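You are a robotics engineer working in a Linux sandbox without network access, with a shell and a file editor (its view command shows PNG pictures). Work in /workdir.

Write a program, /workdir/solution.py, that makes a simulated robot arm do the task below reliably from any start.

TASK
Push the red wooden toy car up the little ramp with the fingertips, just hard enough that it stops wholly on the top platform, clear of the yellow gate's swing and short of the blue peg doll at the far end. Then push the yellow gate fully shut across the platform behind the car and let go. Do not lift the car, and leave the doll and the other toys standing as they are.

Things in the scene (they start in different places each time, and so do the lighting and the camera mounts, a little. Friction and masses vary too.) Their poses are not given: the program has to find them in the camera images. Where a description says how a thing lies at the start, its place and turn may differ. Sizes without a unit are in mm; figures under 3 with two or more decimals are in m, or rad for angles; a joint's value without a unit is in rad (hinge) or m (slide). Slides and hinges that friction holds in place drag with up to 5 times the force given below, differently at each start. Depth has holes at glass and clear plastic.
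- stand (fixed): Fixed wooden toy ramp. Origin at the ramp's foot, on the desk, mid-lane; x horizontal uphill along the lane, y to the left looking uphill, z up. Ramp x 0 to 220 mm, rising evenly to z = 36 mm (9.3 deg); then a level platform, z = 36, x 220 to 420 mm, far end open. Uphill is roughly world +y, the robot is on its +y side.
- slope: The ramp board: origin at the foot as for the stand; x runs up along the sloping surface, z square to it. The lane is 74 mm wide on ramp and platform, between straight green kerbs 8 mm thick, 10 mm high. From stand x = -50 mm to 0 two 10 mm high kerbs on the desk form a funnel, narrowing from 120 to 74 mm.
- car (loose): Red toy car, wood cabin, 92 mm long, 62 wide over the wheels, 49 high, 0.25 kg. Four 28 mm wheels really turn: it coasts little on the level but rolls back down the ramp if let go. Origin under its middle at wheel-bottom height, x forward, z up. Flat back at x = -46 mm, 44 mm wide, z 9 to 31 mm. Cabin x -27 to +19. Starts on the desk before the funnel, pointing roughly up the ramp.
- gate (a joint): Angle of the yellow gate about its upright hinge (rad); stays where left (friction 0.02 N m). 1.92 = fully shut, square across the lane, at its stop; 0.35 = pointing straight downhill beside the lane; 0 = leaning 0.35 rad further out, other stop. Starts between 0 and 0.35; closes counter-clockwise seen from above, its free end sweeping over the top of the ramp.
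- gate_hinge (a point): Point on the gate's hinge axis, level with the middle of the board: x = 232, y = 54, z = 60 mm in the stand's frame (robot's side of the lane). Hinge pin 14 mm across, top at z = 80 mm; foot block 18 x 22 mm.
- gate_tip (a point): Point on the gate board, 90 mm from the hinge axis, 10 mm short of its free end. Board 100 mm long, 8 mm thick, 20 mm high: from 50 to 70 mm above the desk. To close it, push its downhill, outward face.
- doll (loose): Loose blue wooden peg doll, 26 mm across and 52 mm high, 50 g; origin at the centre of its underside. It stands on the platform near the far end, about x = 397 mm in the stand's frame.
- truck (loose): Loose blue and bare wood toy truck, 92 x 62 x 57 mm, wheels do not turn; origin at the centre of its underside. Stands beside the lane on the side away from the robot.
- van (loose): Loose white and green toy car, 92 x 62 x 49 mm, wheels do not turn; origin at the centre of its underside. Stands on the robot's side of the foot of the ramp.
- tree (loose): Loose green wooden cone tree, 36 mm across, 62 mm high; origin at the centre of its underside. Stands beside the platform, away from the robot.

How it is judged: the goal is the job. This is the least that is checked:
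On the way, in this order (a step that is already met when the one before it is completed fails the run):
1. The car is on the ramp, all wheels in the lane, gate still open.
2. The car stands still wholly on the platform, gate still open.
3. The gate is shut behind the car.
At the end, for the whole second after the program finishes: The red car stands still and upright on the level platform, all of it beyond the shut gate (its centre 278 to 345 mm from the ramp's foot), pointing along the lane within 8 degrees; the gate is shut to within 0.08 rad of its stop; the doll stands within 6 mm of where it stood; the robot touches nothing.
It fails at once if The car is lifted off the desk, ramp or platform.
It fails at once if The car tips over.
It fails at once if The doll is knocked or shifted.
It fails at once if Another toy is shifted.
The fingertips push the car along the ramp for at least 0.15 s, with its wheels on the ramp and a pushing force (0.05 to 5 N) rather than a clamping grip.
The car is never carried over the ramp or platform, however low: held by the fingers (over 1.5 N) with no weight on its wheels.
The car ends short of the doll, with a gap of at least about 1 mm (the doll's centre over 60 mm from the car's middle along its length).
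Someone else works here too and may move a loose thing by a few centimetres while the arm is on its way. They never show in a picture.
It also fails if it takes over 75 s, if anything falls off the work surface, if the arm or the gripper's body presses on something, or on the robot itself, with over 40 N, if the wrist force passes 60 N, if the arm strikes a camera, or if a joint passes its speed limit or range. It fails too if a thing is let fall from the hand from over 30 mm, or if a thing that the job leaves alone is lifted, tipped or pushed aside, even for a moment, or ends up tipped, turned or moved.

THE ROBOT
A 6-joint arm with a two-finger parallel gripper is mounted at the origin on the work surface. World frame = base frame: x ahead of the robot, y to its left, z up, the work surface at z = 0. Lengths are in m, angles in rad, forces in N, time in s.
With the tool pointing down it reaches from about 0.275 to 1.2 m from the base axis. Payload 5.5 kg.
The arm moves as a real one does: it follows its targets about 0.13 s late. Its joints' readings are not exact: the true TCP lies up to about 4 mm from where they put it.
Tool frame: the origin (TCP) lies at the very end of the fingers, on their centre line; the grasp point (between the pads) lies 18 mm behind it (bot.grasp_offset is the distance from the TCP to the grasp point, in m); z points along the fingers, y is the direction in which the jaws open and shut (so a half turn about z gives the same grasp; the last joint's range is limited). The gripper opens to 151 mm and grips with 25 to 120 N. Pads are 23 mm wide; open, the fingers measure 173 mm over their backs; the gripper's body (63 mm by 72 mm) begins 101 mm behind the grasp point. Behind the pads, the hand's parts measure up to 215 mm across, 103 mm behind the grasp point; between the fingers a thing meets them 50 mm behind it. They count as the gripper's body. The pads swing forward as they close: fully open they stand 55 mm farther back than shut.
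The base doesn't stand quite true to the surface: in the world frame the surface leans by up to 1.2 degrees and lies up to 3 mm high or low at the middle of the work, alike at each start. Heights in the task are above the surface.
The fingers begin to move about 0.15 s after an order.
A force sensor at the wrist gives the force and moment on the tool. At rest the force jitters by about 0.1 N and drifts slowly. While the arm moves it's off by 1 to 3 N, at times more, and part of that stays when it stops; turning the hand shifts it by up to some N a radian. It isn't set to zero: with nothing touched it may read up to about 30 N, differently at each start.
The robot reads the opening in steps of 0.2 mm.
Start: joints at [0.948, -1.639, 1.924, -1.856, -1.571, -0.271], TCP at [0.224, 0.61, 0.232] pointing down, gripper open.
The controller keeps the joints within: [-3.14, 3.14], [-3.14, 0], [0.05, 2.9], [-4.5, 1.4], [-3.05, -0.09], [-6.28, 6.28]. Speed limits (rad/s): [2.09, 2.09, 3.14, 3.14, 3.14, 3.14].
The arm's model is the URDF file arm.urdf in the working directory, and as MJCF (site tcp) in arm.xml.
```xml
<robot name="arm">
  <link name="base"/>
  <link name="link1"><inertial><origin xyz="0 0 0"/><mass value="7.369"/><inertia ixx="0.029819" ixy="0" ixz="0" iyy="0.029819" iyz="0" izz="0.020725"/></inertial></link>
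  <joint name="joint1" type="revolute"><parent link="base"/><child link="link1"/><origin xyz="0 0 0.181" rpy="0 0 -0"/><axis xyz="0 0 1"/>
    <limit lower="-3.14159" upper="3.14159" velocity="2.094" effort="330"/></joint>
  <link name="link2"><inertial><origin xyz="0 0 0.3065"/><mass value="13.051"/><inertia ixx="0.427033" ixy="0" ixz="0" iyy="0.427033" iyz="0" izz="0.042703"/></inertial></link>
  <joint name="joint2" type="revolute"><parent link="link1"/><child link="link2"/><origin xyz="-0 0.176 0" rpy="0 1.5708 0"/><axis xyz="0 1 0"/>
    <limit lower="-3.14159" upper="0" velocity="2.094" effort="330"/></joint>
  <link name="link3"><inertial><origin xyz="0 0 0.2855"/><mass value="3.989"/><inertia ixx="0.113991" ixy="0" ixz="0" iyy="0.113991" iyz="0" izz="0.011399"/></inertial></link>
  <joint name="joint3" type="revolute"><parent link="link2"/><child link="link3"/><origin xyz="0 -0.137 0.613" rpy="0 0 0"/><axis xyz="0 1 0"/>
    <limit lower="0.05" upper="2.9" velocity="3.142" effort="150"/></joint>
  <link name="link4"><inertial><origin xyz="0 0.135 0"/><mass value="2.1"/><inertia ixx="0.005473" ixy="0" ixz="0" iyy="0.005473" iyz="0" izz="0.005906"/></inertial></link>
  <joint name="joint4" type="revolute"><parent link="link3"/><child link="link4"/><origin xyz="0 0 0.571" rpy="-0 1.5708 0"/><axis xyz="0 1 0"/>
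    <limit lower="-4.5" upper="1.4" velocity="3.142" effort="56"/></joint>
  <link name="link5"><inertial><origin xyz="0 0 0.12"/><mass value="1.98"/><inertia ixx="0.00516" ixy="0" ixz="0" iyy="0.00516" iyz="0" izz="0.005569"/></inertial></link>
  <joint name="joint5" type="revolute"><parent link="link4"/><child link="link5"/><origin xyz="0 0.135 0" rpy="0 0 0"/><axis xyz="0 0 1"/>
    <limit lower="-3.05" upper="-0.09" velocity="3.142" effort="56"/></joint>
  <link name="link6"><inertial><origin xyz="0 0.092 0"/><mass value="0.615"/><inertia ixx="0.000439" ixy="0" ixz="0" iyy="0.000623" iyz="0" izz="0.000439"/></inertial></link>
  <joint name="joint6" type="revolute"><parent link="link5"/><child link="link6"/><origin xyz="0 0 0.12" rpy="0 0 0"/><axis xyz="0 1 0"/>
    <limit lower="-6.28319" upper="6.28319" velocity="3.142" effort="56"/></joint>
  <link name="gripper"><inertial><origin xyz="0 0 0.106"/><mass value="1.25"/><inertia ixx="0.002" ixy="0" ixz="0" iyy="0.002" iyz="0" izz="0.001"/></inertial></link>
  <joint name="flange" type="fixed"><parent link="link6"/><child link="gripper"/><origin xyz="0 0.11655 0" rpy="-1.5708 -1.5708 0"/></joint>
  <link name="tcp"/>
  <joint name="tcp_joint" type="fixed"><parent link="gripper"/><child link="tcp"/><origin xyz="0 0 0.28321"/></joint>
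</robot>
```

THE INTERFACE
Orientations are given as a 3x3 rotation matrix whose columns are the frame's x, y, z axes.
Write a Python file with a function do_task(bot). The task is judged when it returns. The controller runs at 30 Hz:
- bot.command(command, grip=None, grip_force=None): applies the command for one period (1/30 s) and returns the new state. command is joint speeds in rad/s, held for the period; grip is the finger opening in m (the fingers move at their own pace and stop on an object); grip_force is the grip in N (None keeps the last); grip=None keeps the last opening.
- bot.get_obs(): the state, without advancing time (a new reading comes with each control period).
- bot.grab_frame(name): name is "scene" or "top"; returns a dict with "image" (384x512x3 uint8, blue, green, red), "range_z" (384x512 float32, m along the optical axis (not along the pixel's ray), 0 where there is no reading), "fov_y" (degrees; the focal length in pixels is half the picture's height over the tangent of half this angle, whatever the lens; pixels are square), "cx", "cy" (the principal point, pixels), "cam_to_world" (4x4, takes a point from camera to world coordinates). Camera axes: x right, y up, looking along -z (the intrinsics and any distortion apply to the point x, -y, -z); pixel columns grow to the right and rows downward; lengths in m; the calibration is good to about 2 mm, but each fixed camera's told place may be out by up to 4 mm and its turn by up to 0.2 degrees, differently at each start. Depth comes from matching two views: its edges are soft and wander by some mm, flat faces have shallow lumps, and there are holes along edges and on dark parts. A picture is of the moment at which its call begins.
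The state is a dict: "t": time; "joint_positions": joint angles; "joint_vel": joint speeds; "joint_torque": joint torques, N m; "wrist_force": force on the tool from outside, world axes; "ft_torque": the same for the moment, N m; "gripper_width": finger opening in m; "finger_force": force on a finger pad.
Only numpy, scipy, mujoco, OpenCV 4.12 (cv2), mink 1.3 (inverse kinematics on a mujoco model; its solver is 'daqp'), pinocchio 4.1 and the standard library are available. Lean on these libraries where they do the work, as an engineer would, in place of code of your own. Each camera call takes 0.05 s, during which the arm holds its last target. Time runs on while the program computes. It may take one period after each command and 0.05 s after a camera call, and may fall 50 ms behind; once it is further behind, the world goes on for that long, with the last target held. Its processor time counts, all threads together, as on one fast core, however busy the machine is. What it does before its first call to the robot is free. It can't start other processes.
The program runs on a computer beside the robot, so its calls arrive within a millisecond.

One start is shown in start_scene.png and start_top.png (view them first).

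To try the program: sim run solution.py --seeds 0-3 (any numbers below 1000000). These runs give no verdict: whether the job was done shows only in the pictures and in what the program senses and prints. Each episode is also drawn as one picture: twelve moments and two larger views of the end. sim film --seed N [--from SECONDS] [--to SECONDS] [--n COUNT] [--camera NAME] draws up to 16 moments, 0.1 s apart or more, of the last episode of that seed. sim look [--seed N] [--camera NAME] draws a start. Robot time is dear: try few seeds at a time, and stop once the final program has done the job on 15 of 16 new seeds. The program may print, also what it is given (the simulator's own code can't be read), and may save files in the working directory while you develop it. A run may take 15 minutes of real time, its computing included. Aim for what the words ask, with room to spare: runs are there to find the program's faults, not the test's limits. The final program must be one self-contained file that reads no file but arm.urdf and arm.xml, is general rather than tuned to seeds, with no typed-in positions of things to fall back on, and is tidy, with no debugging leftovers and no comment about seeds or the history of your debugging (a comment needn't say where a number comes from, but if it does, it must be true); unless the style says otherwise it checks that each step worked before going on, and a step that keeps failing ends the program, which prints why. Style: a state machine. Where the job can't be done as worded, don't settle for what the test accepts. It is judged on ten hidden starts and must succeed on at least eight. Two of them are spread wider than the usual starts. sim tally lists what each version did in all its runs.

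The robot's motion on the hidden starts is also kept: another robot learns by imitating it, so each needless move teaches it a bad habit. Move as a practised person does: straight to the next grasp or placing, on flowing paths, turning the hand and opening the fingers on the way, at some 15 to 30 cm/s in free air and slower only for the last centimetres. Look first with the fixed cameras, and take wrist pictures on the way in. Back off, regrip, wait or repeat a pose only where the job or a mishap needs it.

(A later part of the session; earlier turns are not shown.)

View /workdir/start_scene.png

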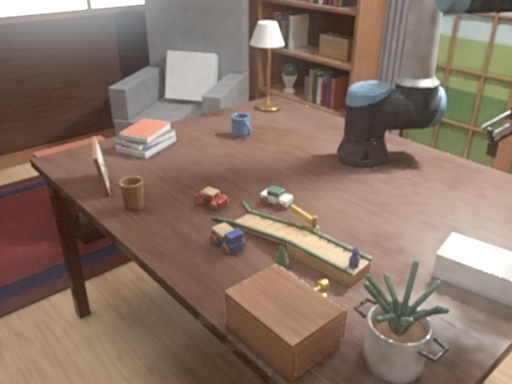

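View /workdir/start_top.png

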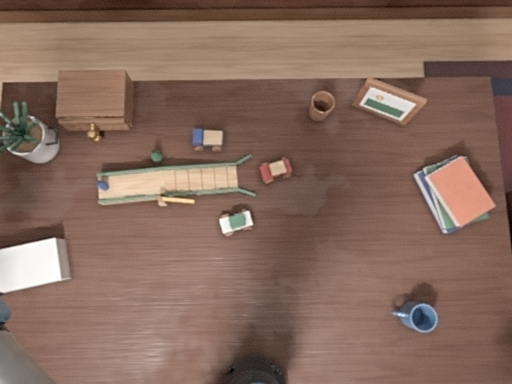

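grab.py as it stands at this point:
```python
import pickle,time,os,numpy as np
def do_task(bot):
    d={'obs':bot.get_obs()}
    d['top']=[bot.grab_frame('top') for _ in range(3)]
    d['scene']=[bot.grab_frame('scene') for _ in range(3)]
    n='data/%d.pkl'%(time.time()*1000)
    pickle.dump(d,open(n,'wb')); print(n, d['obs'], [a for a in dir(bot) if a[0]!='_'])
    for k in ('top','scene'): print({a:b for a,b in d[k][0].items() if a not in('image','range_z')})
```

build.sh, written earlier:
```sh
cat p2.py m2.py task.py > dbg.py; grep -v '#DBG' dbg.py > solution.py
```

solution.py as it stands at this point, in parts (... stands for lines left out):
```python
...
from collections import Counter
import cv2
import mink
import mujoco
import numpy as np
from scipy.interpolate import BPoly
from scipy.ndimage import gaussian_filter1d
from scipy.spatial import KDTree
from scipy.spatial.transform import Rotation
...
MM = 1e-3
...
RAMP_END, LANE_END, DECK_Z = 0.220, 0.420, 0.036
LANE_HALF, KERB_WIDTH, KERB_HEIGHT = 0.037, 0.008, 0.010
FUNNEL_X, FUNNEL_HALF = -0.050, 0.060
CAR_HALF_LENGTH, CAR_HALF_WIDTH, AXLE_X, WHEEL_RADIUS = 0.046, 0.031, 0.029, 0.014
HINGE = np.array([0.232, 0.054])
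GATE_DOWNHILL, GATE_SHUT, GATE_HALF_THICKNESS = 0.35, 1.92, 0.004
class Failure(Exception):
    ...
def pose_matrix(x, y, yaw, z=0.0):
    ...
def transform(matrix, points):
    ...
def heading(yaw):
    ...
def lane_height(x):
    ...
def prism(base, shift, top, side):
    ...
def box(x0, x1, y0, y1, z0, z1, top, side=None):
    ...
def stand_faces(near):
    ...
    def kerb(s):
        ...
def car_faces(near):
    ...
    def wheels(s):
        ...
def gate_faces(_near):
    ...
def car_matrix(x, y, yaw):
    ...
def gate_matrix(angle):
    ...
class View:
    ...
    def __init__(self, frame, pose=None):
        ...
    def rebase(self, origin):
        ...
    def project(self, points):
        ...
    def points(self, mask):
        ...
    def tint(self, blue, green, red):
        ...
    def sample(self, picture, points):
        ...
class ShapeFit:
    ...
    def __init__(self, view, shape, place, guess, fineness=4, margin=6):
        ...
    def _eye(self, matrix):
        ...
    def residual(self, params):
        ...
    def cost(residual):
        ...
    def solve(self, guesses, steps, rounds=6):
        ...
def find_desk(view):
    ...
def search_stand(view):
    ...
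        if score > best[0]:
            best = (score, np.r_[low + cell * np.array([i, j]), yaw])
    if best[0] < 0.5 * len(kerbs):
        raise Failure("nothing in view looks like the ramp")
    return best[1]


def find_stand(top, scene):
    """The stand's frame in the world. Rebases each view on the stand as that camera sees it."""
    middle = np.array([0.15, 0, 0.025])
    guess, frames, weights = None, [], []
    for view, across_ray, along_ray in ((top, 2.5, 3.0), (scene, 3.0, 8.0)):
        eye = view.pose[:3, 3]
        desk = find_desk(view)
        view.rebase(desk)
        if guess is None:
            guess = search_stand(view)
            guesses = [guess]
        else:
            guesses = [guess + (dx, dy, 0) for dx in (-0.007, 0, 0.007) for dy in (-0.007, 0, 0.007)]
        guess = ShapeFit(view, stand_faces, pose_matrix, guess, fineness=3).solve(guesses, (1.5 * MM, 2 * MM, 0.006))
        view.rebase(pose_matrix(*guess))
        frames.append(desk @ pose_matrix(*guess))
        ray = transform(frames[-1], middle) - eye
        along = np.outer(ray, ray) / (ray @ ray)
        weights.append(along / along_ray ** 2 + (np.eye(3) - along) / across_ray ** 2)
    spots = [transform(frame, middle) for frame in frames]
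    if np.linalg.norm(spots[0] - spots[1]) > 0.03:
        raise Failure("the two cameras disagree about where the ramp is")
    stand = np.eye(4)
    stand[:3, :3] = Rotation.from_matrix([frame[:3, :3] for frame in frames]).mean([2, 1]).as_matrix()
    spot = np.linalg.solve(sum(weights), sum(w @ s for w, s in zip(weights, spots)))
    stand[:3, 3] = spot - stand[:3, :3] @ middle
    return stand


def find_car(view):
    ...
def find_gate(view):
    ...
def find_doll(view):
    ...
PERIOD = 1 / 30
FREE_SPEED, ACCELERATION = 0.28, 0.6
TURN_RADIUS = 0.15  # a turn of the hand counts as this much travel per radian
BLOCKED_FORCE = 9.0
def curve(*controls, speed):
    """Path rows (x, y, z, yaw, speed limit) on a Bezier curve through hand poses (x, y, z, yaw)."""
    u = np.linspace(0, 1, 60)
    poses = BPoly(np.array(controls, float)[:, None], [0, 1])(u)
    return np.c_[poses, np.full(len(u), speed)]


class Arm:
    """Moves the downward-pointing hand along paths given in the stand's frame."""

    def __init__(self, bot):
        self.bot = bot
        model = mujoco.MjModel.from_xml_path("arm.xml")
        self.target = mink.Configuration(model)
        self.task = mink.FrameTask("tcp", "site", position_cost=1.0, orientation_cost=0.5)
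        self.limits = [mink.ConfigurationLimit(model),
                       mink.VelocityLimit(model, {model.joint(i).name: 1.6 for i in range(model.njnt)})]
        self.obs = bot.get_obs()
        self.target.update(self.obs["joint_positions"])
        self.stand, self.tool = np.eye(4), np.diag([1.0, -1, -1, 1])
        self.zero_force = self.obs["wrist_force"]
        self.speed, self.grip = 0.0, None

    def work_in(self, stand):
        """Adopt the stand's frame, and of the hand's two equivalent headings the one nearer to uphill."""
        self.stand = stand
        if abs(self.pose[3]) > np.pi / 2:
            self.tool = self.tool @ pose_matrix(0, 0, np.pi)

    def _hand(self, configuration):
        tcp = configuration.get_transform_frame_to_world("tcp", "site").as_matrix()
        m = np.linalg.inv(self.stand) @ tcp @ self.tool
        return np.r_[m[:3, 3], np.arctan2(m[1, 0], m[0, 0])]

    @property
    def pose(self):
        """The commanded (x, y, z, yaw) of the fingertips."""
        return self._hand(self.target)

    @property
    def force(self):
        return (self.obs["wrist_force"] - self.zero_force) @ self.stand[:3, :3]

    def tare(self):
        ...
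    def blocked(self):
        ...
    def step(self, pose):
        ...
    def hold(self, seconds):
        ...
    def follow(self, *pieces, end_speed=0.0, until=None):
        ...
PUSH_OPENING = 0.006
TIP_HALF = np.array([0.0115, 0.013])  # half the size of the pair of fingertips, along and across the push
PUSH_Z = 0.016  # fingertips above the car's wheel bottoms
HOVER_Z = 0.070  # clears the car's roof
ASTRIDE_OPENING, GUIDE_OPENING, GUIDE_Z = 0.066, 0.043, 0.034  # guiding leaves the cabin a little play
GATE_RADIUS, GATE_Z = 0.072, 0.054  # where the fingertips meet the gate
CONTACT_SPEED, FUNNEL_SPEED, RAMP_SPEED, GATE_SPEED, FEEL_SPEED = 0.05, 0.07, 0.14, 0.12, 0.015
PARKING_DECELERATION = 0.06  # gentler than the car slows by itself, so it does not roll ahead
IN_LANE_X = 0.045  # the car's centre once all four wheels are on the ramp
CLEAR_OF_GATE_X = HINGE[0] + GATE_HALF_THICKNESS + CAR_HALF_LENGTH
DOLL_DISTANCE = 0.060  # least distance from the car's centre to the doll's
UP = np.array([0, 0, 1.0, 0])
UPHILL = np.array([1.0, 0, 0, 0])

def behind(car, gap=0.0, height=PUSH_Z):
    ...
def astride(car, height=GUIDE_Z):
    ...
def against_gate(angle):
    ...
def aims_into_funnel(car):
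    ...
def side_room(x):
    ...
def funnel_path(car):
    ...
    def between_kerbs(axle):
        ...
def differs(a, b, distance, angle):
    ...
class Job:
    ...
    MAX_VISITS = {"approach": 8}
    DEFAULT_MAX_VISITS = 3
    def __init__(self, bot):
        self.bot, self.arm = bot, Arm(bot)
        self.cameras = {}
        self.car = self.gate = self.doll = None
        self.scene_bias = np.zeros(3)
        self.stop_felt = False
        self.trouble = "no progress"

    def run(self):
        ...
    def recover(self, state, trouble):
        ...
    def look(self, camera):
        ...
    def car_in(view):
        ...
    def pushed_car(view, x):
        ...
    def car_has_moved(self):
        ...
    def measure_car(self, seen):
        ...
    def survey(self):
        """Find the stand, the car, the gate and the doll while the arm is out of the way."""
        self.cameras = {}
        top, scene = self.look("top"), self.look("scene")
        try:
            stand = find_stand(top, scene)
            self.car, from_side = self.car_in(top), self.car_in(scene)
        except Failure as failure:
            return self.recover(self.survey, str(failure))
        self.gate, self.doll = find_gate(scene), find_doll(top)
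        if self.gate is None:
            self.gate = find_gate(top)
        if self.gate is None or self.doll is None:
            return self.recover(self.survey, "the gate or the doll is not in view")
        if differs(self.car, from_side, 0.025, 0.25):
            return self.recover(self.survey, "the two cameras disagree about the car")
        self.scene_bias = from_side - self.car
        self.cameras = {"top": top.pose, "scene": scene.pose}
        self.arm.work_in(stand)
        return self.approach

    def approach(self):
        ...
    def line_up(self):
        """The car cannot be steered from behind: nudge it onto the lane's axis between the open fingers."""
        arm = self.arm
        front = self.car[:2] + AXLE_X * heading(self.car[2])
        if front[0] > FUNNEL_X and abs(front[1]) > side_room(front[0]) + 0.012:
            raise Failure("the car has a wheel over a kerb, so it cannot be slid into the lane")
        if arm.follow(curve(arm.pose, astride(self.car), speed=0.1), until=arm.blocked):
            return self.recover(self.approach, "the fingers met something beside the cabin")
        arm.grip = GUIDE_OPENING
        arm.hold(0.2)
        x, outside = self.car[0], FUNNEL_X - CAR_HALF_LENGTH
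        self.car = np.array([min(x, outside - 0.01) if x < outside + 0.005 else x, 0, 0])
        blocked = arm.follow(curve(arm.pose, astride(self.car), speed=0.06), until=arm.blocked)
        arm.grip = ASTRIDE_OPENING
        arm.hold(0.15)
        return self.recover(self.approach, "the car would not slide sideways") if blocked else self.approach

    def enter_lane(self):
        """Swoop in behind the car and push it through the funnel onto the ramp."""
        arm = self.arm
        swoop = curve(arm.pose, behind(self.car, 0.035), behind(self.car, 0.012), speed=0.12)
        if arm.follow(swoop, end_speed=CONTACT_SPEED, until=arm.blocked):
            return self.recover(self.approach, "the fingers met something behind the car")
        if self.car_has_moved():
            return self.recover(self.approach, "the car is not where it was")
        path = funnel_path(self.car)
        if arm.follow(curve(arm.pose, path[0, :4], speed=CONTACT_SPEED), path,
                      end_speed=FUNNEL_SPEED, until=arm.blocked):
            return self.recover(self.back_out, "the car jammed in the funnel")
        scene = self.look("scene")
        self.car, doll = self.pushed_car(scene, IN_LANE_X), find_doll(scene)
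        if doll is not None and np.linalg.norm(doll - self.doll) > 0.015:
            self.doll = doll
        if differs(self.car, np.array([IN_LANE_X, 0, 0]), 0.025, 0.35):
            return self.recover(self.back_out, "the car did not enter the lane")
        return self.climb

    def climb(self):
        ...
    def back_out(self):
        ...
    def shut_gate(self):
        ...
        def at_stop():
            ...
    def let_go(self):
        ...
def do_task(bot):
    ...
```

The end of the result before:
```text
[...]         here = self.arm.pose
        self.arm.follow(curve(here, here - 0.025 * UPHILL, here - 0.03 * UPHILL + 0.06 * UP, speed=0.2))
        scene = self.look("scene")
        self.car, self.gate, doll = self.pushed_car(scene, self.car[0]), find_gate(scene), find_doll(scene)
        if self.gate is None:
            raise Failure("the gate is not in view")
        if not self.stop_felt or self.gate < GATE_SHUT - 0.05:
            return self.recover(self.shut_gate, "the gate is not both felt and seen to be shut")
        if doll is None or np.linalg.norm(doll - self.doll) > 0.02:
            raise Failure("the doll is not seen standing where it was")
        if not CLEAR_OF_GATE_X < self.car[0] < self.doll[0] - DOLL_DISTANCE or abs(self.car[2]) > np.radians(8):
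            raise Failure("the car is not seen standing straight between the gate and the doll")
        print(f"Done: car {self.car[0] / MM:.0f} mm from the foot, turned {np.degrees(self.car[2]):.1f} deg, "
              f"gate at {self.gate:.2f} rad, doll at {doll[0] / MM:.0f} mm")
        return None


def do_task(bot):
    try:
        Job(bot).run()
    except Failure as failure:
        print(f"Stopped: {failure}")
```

```bash
cd /workdir; python3 - <<'E'
def R(a,b):
    global s
    assert s.count(a)==1,a
    s=s.replace(a,b)
s=open('task.py').read()
R("if differs(self.car, np.array([IN_LANE_X, 0, 0]), 0.025, 0.35):","if np.linalg.norm(self.car[:2] - (IN_LANE_X, 0)) > 0.028:")
R('''        if arm.follow(curve(arm.pose, astride(self.car), speed=0.1)''','''        print("the car is not aimed safely into the funnel; lining it up")
        if arm.follow(curve(arm.pose, astride(self.car), speed=0.1)''')
R('''        self.cameras = {}
        top, scene''','''        top, scene''')
R("# gentler than the car slows by itself, so it does not roll ahead","# gentle, so that the car does not roll on ahead of the fingers")
open('task.py','w').write(s)
s=open('m2.py').read()
a,b=s.index('    def _hand'),s.index('    @property\n    def force')
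s=s[:a]+'''    @property
    def pose(self):
        """The commanded (x, y, z, yaw) of the fingertips."""
        tcp = self.target.get_transform_frame_to_world("tcp", "site").as_matrix()
        m = np.linalg.inv(self.stand) @ tcp @ self.tool
        return np.r_[m[:3, 3], np.arctan2(m[1, 0], m[0, 0])]

'''+s[b:]
open('m2.py','w').write(s)
E
sh build.sh; sim run solution.py --seeds 1000-1007
```

```text
seed 1000: ran (15.86 s, 0.17 s of it while the program computed)
  peaks (forces smoothed over 0.04 s; joint_speed as a share of its limit): {'wrist_N': 12.61, 'joint_speed': 0.34}
  printed:
    Done: car 313 mm from the foot, turned 0.2 deg, gate at 1.93 rad, doll at 394 mm
seed 1001: ran (18.86 s, 0.16 s of it while the program computed)
  peaks (forces smoothed over 0.04 s; joint_speed as a share of its limit): {'wrist_N': 8.34, 'joint_speed': 0.31}
  printed:
    the car is not aimed safely into the funnel; lining it up
    Done: car 311 mm from the foot, turned 1.7 deg, gate at 1.94 rad, doll at 394 mm
seed 1002: ran (16.52 s, 0.17 s of it while the program computed)
  peaks (forces smoothed over 0.04 s; joint_speed as a share of its limit): {'wrist_N': 11.45, 'joint_speed': 0.38}
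  printed:
    Done: car 314 mm from the foot, turned -1.5 deg, gate at 1.96 rad, doll at 402 mm
seed 1003: ran (16.12 s, 0.14 s of it while the program computed)
  peaks (forces smoothed over 0.04 s; joint_speed as a share of its limit): {'wrist_N': 12.11, 'joint_speed': 0.35}
  printed:
    Done: car 318 mm from the foot, turned 1.2 deg, gate at 1.94 rad, doll at 402 mm
seed 1004: ran (16.19 s, 0.17 s of it while the program computed)
  peaks (forces smoothed over 0.04 s; joint_speed as a share of its limit): {'wrist_N': 9.71, 'joint_speed': 0.32}
  printed:
    Done: car 309 mm from the foot, turned -0.2 deg, gate at 1.93 rad, doll at 398 mm
seed 1005: ran (16.09 s, 0.14 s of it while the program computed)
  peaks (forces smoothed over 0.04 s; joint_speed as a share of its limit): {'wrist_N': 9.75, 'joint_speed': 0.32}
  printed:
    Done: car 312 mm from the foot, turned 2.6 deg, gate at 1.92 rad, doll at 396 mm
seed 1006: ran (15.77 s, 0.15 s of it while the program computed)
  peaks (forces smoothed over 0.04 s; joint_speed as a share of its limit): {'wrist_N': 9.72, 'joint_speed': 0.39}
  printed:
    Done: car 316 mm from the foot, turned 1.0 deg, gate at 1.92 rad, doll at 398 mm
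seed 1007: ran (15.76 s, 0.17 s of it while the program computed)
  peaks (forces smoothed over 0.04 s; joint_speed as a share of its limit): {'wrist_N': 11.68, 'joint_speed': 0.34}
  printed:
    the car is hidden from the camera; taking it to be where it was pushed
    the car is hidden from the camera; taking it to be where it was pushed
    Done: car 309 mm from the foot, turned 0.0 deg, gate at 1.94 rad, doll at 394 mm
seed 1000 drawn, picture: /workdir/pics/film_33_1000.png
seed 1001 drawn, picture: /workdir/pics/film_33_1001.png
seed 1002 drawn, picture: /workdir/pics/film_33_1002.png
seed 1003 drawn, picture: /workdir/pics/film_33_1003.png
seed 1004 drawn, picture: /workdir/pics/film_33_1004.png
seed 1005 drawn, picture: /workdir/pics/film_33_1005.png
seed 1006 drawn, picture: /workdir/pics/film_33_1006.png
seed 1007 drawn, picture: /workdir/pics/film_33_1007.png
8 run
```

View /workdir/pics/film_33_1007.png

View /workdir/pics/film_33_1001.png

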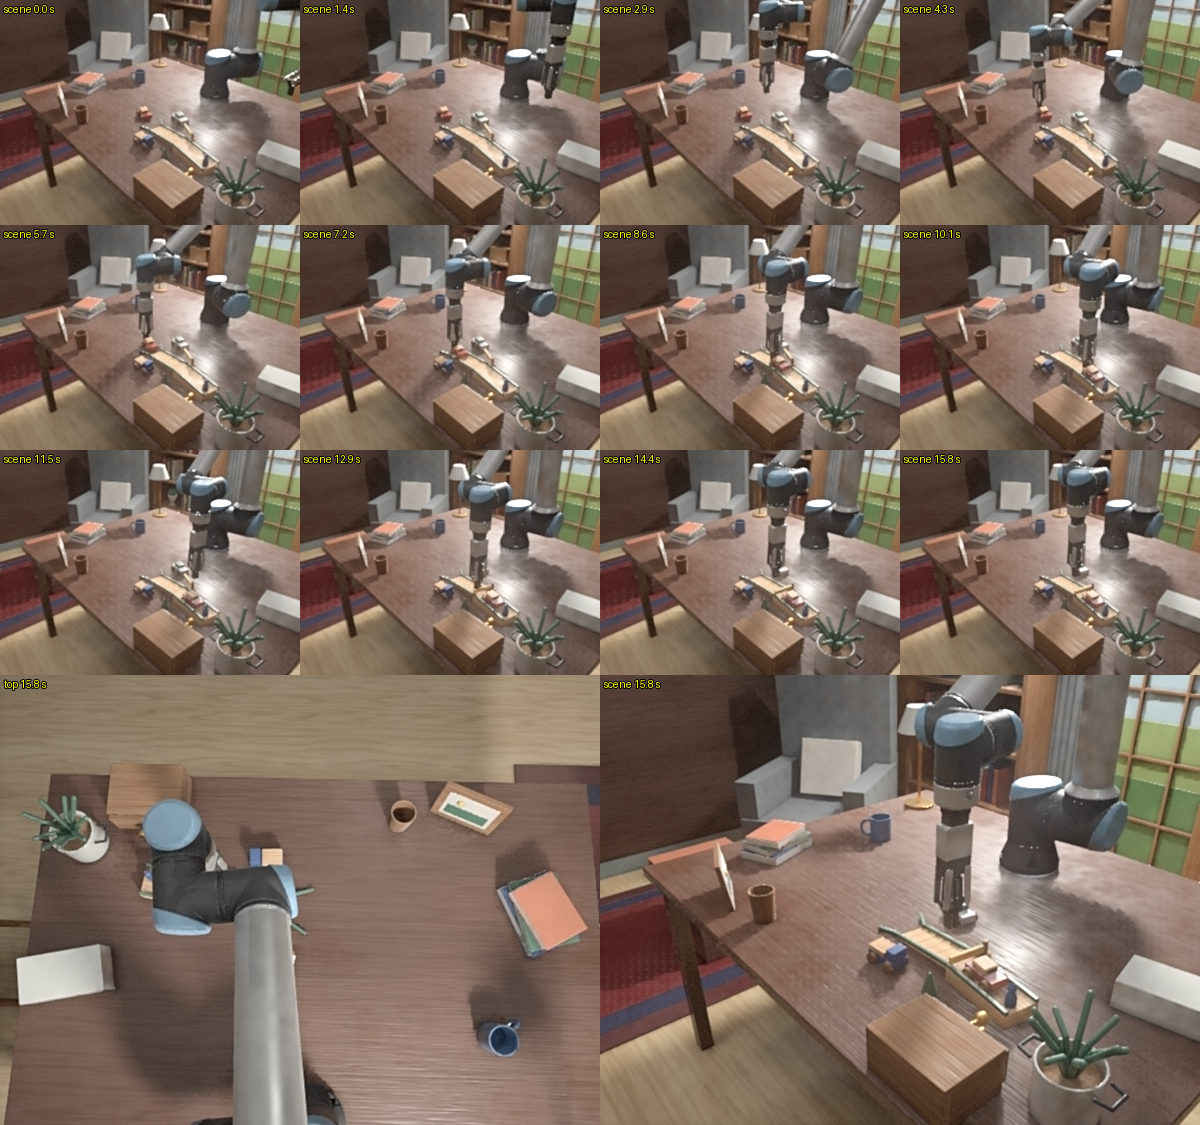

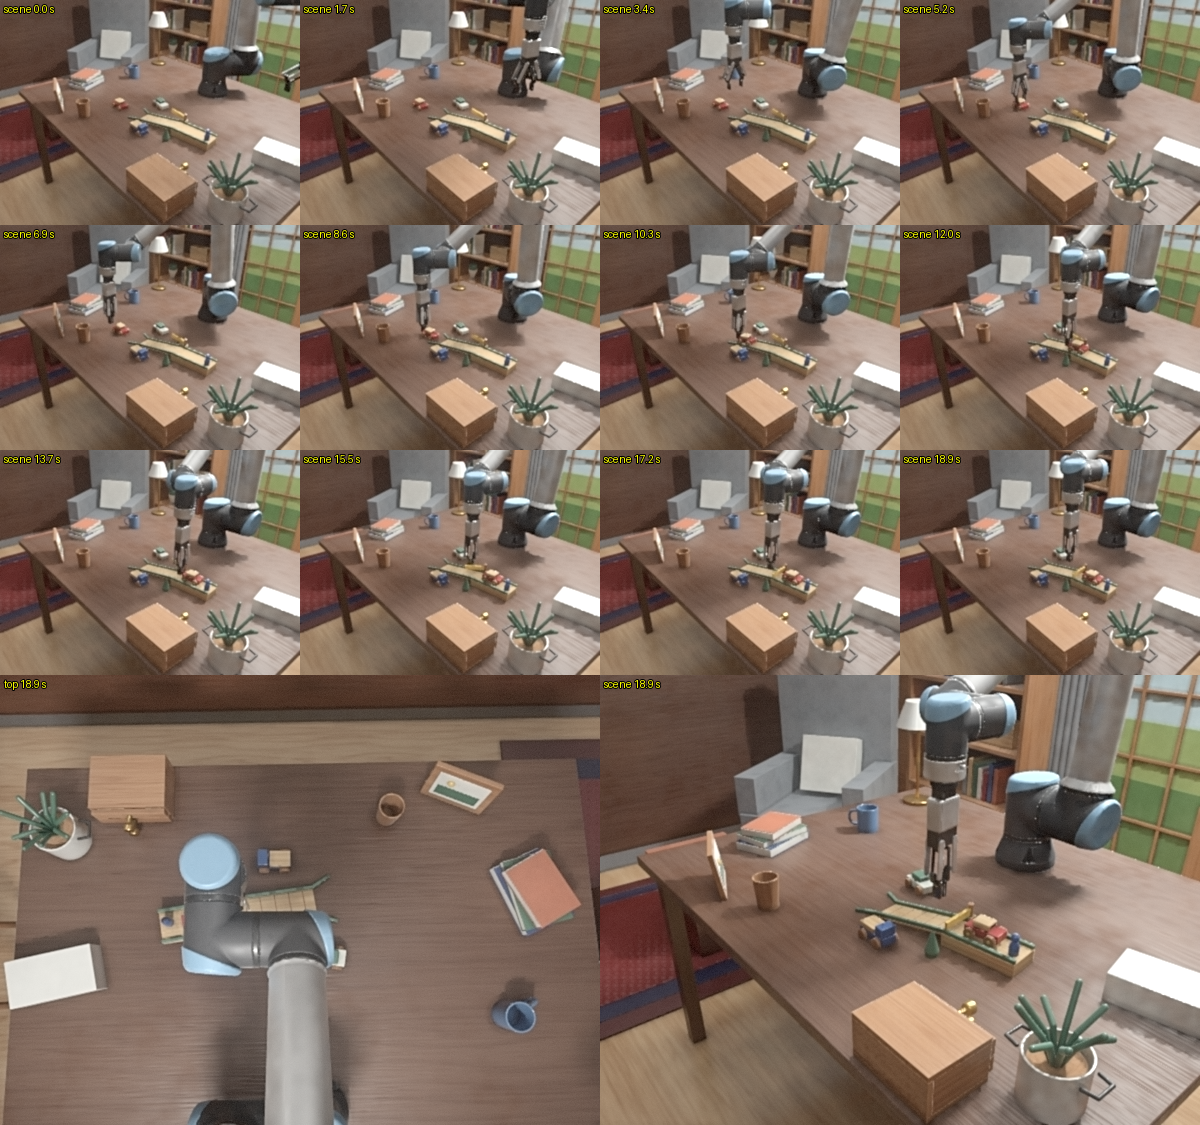

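```bash
cd /workdir; mkdir -p d2; cat solution.py - > s3.py <<'E'

def do_task(bot):
    import pickle
    job=Job(bot);V=[];lk=job.look
    def look(c): V.append(lk(c));return V[-1]
    job.look=look;job.run()
    pickle.dump([v.__dict__ for v in V],open('data/glare.pkl','wb'))
E
sim run s3.py --seeds 1007 | head -3
cat > grab.py <<'E'
import pickle
def do_task(bot):
    d={k:[bot.grab_frame(k)] for k in('top','scene')}
    n='d2/%d.pkl'%(d['top'][0]['cam_to_world'][0,3]*1e7);print(n)
    pickle.dump(d,open(n,'wb'))
E
sim run grab.py --seeds 100-139 | awk '/^seed.*ran/{s=$2+0} /d2\//{system("mv "$1" d2/s"s".pkl")}'
cat > t3.py <<'E'
from solution import *
import pickle,glob
np.set_printoptions(suppress=True,precision=1,linewidth=190)
U=np.array([1e3,1e3,57.3])
def stats(v,c):
    red=v.tint(1,-2,1);m=(red>.0)&(v.depth>0)&(v.image[...,2]>v.image[...,0]);p=v.points(m);r=red[m];h=p[:,2]-lane_height(p[:,0])
    k=(p[:,0]>-.35)&(p[:,0]<.42)&(abs(p[:,1])<.15)&(h>.008)&(h<.05);near=np.linalg.norm(p[:,:2]-c[:2],axis=1)<.075
    f=lambda a:np.sort(np.r_[a,np.zeros(60)])[[-5,-30,-60]]*100
    return f(r[k&near]),f(r[k&~near])
for d,x in zip(pickle.load(open('data/glare.pkl','rb')),[None]*4+[.045,.31,.31]):
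    v=View.__new__(View);v.__dict__=d;c=find_car(v);print(c if c is None else c*U,*stats(v,c if x is None else np.array([x,0])))
for n in sorted(glob.glob('d2/s*')):
    d=pickle.load(open(n,'rb'));T,S=View(d['top'][0]),View(d['scene'][0])
    try:
        st=find_stand(T,S);a,b=find_car(T),find_car(S);g=find_gate(S);d1,d2=find_doll(T),find_doll(S)
        print(n[4:7],(st[:3,3]*1e3).round(),round(np.degrees(np.arctan2(st[1,0],st[0,0]))),a*U,int(aims_into_funnel(a)),None if b is None else(b-a)*U,g and round(g,2),d1*1e3,None if d2 is None else(d2-d1)*1e3,stats(T,a)[0][1].round(),*stats(S,a))
    except Exception as e: print(n,'ERR',repr(e))
E
OPENBLAS_NUM_THREADS=1 python3 t3.py
```

```text
seed 1007: ran (15.76 s, 0.17 s of it while the program computed)
  peaks (forces smoothed over 0.04 s; joint_speed as a share of its limit): {'wrist_N': 11.68, 'joint_speed': 0.34}
  printed:
[-132.    15.4   -5.7] [21.  19.8 17.9] [4.6 4.  3.6]
[-129.9    7.4   -6.3] [21.2 18.  15.5] [6.6 4.7 3.4]
[-130.3    8.1   -6.6] [21.6 18.2 15.7] [6.7 5.2 4.2]
[-130.     7.9   -6.2] [22.1 18.6 16. ] [6.5 5.6 5. ]
[ 47.5 -10.   -1.4] [14.9 13.8 13.2] [6.  4.4 3.8]
None [9.9 9.1 8.4] [6.7 5.  3.7]
None [10.2  9.3  8.5] [6.5 4.6 4. ]
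100 [483. -68.  -1.] 77 [-108.6    5.1    9.7] 1 [ 6.7 -7.2 -2.4] 0.1 [398.  -5.] [ 4. -2.] 18.0 [32.3 23.2 17.2] [5.8 3.6 2.1]
101 [695. -49.   6.] 92 [-151.2   16.8   -3.4] 1 [ 2.1 -4.9 -1.1] 0.33 [402.  -5.] [ 0. -2.] 16.0 [32.3 27.2 20.5] [5.7 4.5 3.7]
102 [ 618. -126.    2.] 84 [-126.5    3.     1.4] 1 [ 3.2 -4.2 -0.6] 0.34 [404.  -3.] [ 0. -4.] 17.0 [32.9 26.5 20.9] [7.9 4.6 4. ]
103 [ 635. -107.    8.] 99 [-115.    -7.8    3. ] 1 [ 1.2 -7.6  2.4] 0.09 [396.   3.] [2. 0.] 15.0 [25.2 23.1 21.2] [8.7 4.9 4.1]
104 [ 672. -152.    6.] 79 [-145.9   11.1   -2.1] 1 [ 2.1 -3.6 -1.9] 0.13 [398.  13.] [ 2. -2.] 16.0 [34.3 28.1 22.9] [7.1 4.8 4.2]
105 [538.  18.   2.] 89 [-146.2   -5.4    0.2] 1 [ 4.8 -6.2  0.7] 0.21 [402.  -5.] [-4.  2.] 17.0 [25.6 20.1 18.2] [8.4 7.  5.6]
106 [ 543. -128.    6.] 88 [-107.    -7.7   -8. ] 1 [ 4.9 -5.2  2.4] 0.07 [394.  -9.] [ 4. -2.] 18.0 [26.7 23.1 20.4] [4.8 4.3 4.1]
107 [ 558. -167.   -1.] 95 [-140.8  -10.4   10.9] 1 [ 5.  -8.7  0.5] 0.05 [396.  13.] [-2.  0.] 22.0 [30.2 23.5 19.4] [7.6 4.5 3.5]
108 [ 493. -124.    6.] 85 [-157.3  -11.2    8.2] 1 [ 4.9 -6.4  0.7] 0.13 [396.   5.] [0. 2.] 19.0 [27.2 22.6 18.7] [6.9 4.  3.1]
109 [678. -89.   6.] 84 [-131.5   -5.8   -0.2] 1 [ 5.  -4.4  1. ] 0.17 [396.  17.] [-2.  2.] 19.0 [29.2 24.8 22.2] [5.9 4.4 4.1]
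110 [605.   9.   0.] 89 [-156.1   15.1    4. ] 0 [ 2.2 -5.1 -0.9] 0.02 [394.  -1.] [ 2. -2.] 19.0 [33.9 25.4 20.6] [8.  5.6 4.7]
111 [ 507. -129.    0.] 93 [-120.5   -7.3   10.1] 1 [ 3.2 -6.4 -1.9] 0.27 [396.  -3.] [ 0. -2.] 15.0 [25.  20.8 17.9] [7.6 5.1 3.8]
112 [628. -70.   5.] 76 [-166.8    3.4   -4.8] 1 [ 6.1 -4.4 -3.5] 0.13 [396.  11.] [-2.  0.] 17.0 [24.5 21.7 20.1] [7.9 5.6 5.2]
113 [650.  -6.   8.] 92 [-142.1   17.6   -7.7] 1 [ 2.9 -5.5 -0.6] 0.28 [392.   9.] [ 2. -2.] 16.0 [33.5 26.3 22.4] [5.4 4.3 3.7]
114 [552. -75.   6.] 95 [-130.3    9.3   -0.4] 1 [ 4.  -4.9  0.2] 0.23 [400.  -5.] [ 2. -2.] 14.0 [24.2 20.6 18.4] [7.3 4.3 3.6]
115 [ 525. -106.    5.] 98 [-172.2   -8.5   -2.7] 1 [ 3.9 -7.2 -0. ] 0.07 [396.   1.] [-2.  2.] 17.0 [23.2 20.6 18.3] [7.1 4.6 3.4]
116 [584. -40.   7.] 101 [-136.5    5.6    0.8] 1 [ 0.5 -4.7  0.3] 0.27 [394.   3.] [2. 0.] 16.0 [27.2 23.6 20.4] [6.5 4.5 3.9]
117 [488.  -6.   4.] 85 [-135.5   -0.9   -2.7] 1 [ 2.1 -8.  -2.1] 0.28 [394.   7.] [ 2. -4.] 19.0 [22.7 18.6 17.1] [8.  6.6 5.4]
118 [620. -37.   5.] 81 [-137.    -9.5    8.4] 1 [ 5.  -6.3  2.2] 0.15 [398.  13.] [-4.  2.] 17.0 [26.6 22.9 20.7] [7.4 5.1 4.5]
119 [621. -29.   6.] 79 [-122.5  -12.    -9.8] 0 [ 2.6 -5.1 -3.1] 0.21 [400.  13.] [0. 0.] 16.0 [36.  28.1 19.2] [8.4 6.  4.3]
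120 [ 530. -188.    4.] 93 [-134.2    4.9   -3.5] 1 [ 5.3 -7.8 -0.9] 0.24 [400.   7.] [-2.  0.] 15.0 [30.3 23.5 19.1] [6.9 5.4 4.3]
121 [578. -30.   4.] 91 [-130.8   11.9   -2.1] 1 [ 2.7 -7.2 -1.7] 0.17 [394.  -7.] [ 0. -2.] 15.0 [30.  24.  18.8] [7.1 5.6 4.9]
122 [ 613. -153.    1.] 81 [-116.     2.6  -10.1] 1 [ 3.4 -3.8 -2.2] 0.12 [402.  13.] [0. 0.] 14.0 [33.2 27.5 23.4] [6.6 4.4 4.1]
123 [ 586. -234.    6.] 81 [-161.9   13.2   -6. ] 1 [ 5.  -3.2 -0.5] 0.06 [400.  15.] [ 2. -4.] 19.0 [28.1 24.1 19.7] [5.  3.4 2.7]
124 [669. -10.   8.] 96 [-127.6   15.9    1.2] 1 [ 1.  -5.   1.6] 0.26 [398.  -3.] [0. 2.] 17.0 [26.  22.3 19.7] [5.8 5.2 4.8]
125 [ 642. -139.    7.] 80 [-168.2   11.7    7.8] 0 [ 3.9 -6.1  0.4] 0.27 [396.  -7.] [-8.  4.] 16.0 [25.5 21.6 19.3] [5.8 4.4 3.6]
126 [561. -83.   0.] 102 [-165.7   -8.3    9.3] 1 [  2.6 -10.6   2.1] 0.01 [398.  -5.] [-2.  2.] 18.0 [18.8 14.8 12.9] [7.  5.9 5. ]
127 [ 576. -120.   10.] 100 [-151.1    3.9    6.9] 1 [ 3.9 -2.7 -0.6] 0.2 [394.  -9.] [ 4. -2.] 17.0 [23.9 20.5 17.9] [5.9 4.2 3.6]
128 [ 587. -157.    7.] 86 [-165.9    6.2    7.7] 1 [ 3.6 -6.7 -2.6] 0.02 [396.   3.] [ 0. -2.] 22.0 [34.8 25.8 20.9] [6.5 4.1 3. ]
129 [633.   2.   3.] 100 [-121.1   14.5   -4.4] 1 [  4.5 -10.7  -0. ] 0.08 [404.  -1.] [-4. -2.] 16.0 [30.4 24.  20.8] [10.7  9.6  9. ]
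130 [ 644. -120.   10.] 87 [-120.3    5.1   -1. ] 1 [ 2.3 -6.3 -1.3] 0.07 [400.  -7.] [-4.  0.] 15.0 [20.9 17.8 16.4] [6.2 4.3 3.8]
131 [606. -99.   0.] 80 [-168.8   18.9    1.1] 0 [ 3.1 -6.1 -0. ] 0.22 [398.  15.] [ 0. -2.] 17.0 [32.  27.4 22.1] [5.8 4.4 3.9]
132 [520. -64.   4.] 99 [-116.8    5.3    9.7] 1 [-1.4 -5.6  0.6] 0.16 [400.  -1.] [ 0. -4.] 18.0 [27.5 23.2 20.9] [8.7 5.4 4.5]
133 [551. -17.   2.] 91 [-130.9   -4.1    8.2] 1 [ 2.2 -6.3 -1.2] 0.0 [398.   5.] [ 2. -2.] 18.0 [30.6 23.5 21.4] [8.1 5.8 5.1]
134 [592. -46.   2.] 96 [-154.2   13.     3. ] 1 [ 2.3 -8.   0.4] 0.04 [394.   1.] [0. 0.] 15.0 [28.6 25.7 22.9] [8.9 6.  5.5]
135 [591. -69.   1.] 102 [-157.1   -5.4   -1.4] 1 [ 0.5 -4.8  0.1] 0.27 [402.   5.] [0. 2.] 18.0 [22.5 17.9 15.9] [8.3 7.  5.9]
136 [612. -46.   4.] 86 [-115.8    4.5   -6. ] 1 [ 2.6 -7.2 -2. ] 0.19 [396.  11.] [0. 0.] 14.0 [31.1 25.  18.3] [9.  6.  4.5]
137 [595. -22.   3.] 93 [-140.7   -0.3   -3.3] 1 [ 0.6 -1.3  0.9] 0.15 [394.   1.] [ 4. -2.] 17.0 [26.2 22.3 19.8] [7.9 6.  4.8]
138 [541. -37.   2.] 101 [-114.6    6.7   -7.4] 1 [  2.6 -11.2  -0.3] 0.17 [394.   9.] [ 2. -2.] 15.0 [30.5 24.7 19.4] [7.4 5.7 4.5]
139 [ 666. -159.    7.] 78 [-108.    -8.    -5.2] 1 [ 2.4 -4.3 -0.8] 0.23 [402.  11.] [-4. -2.] 16.0 [29.4 25.  19.8] [6.2 4.8 4. ]
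```

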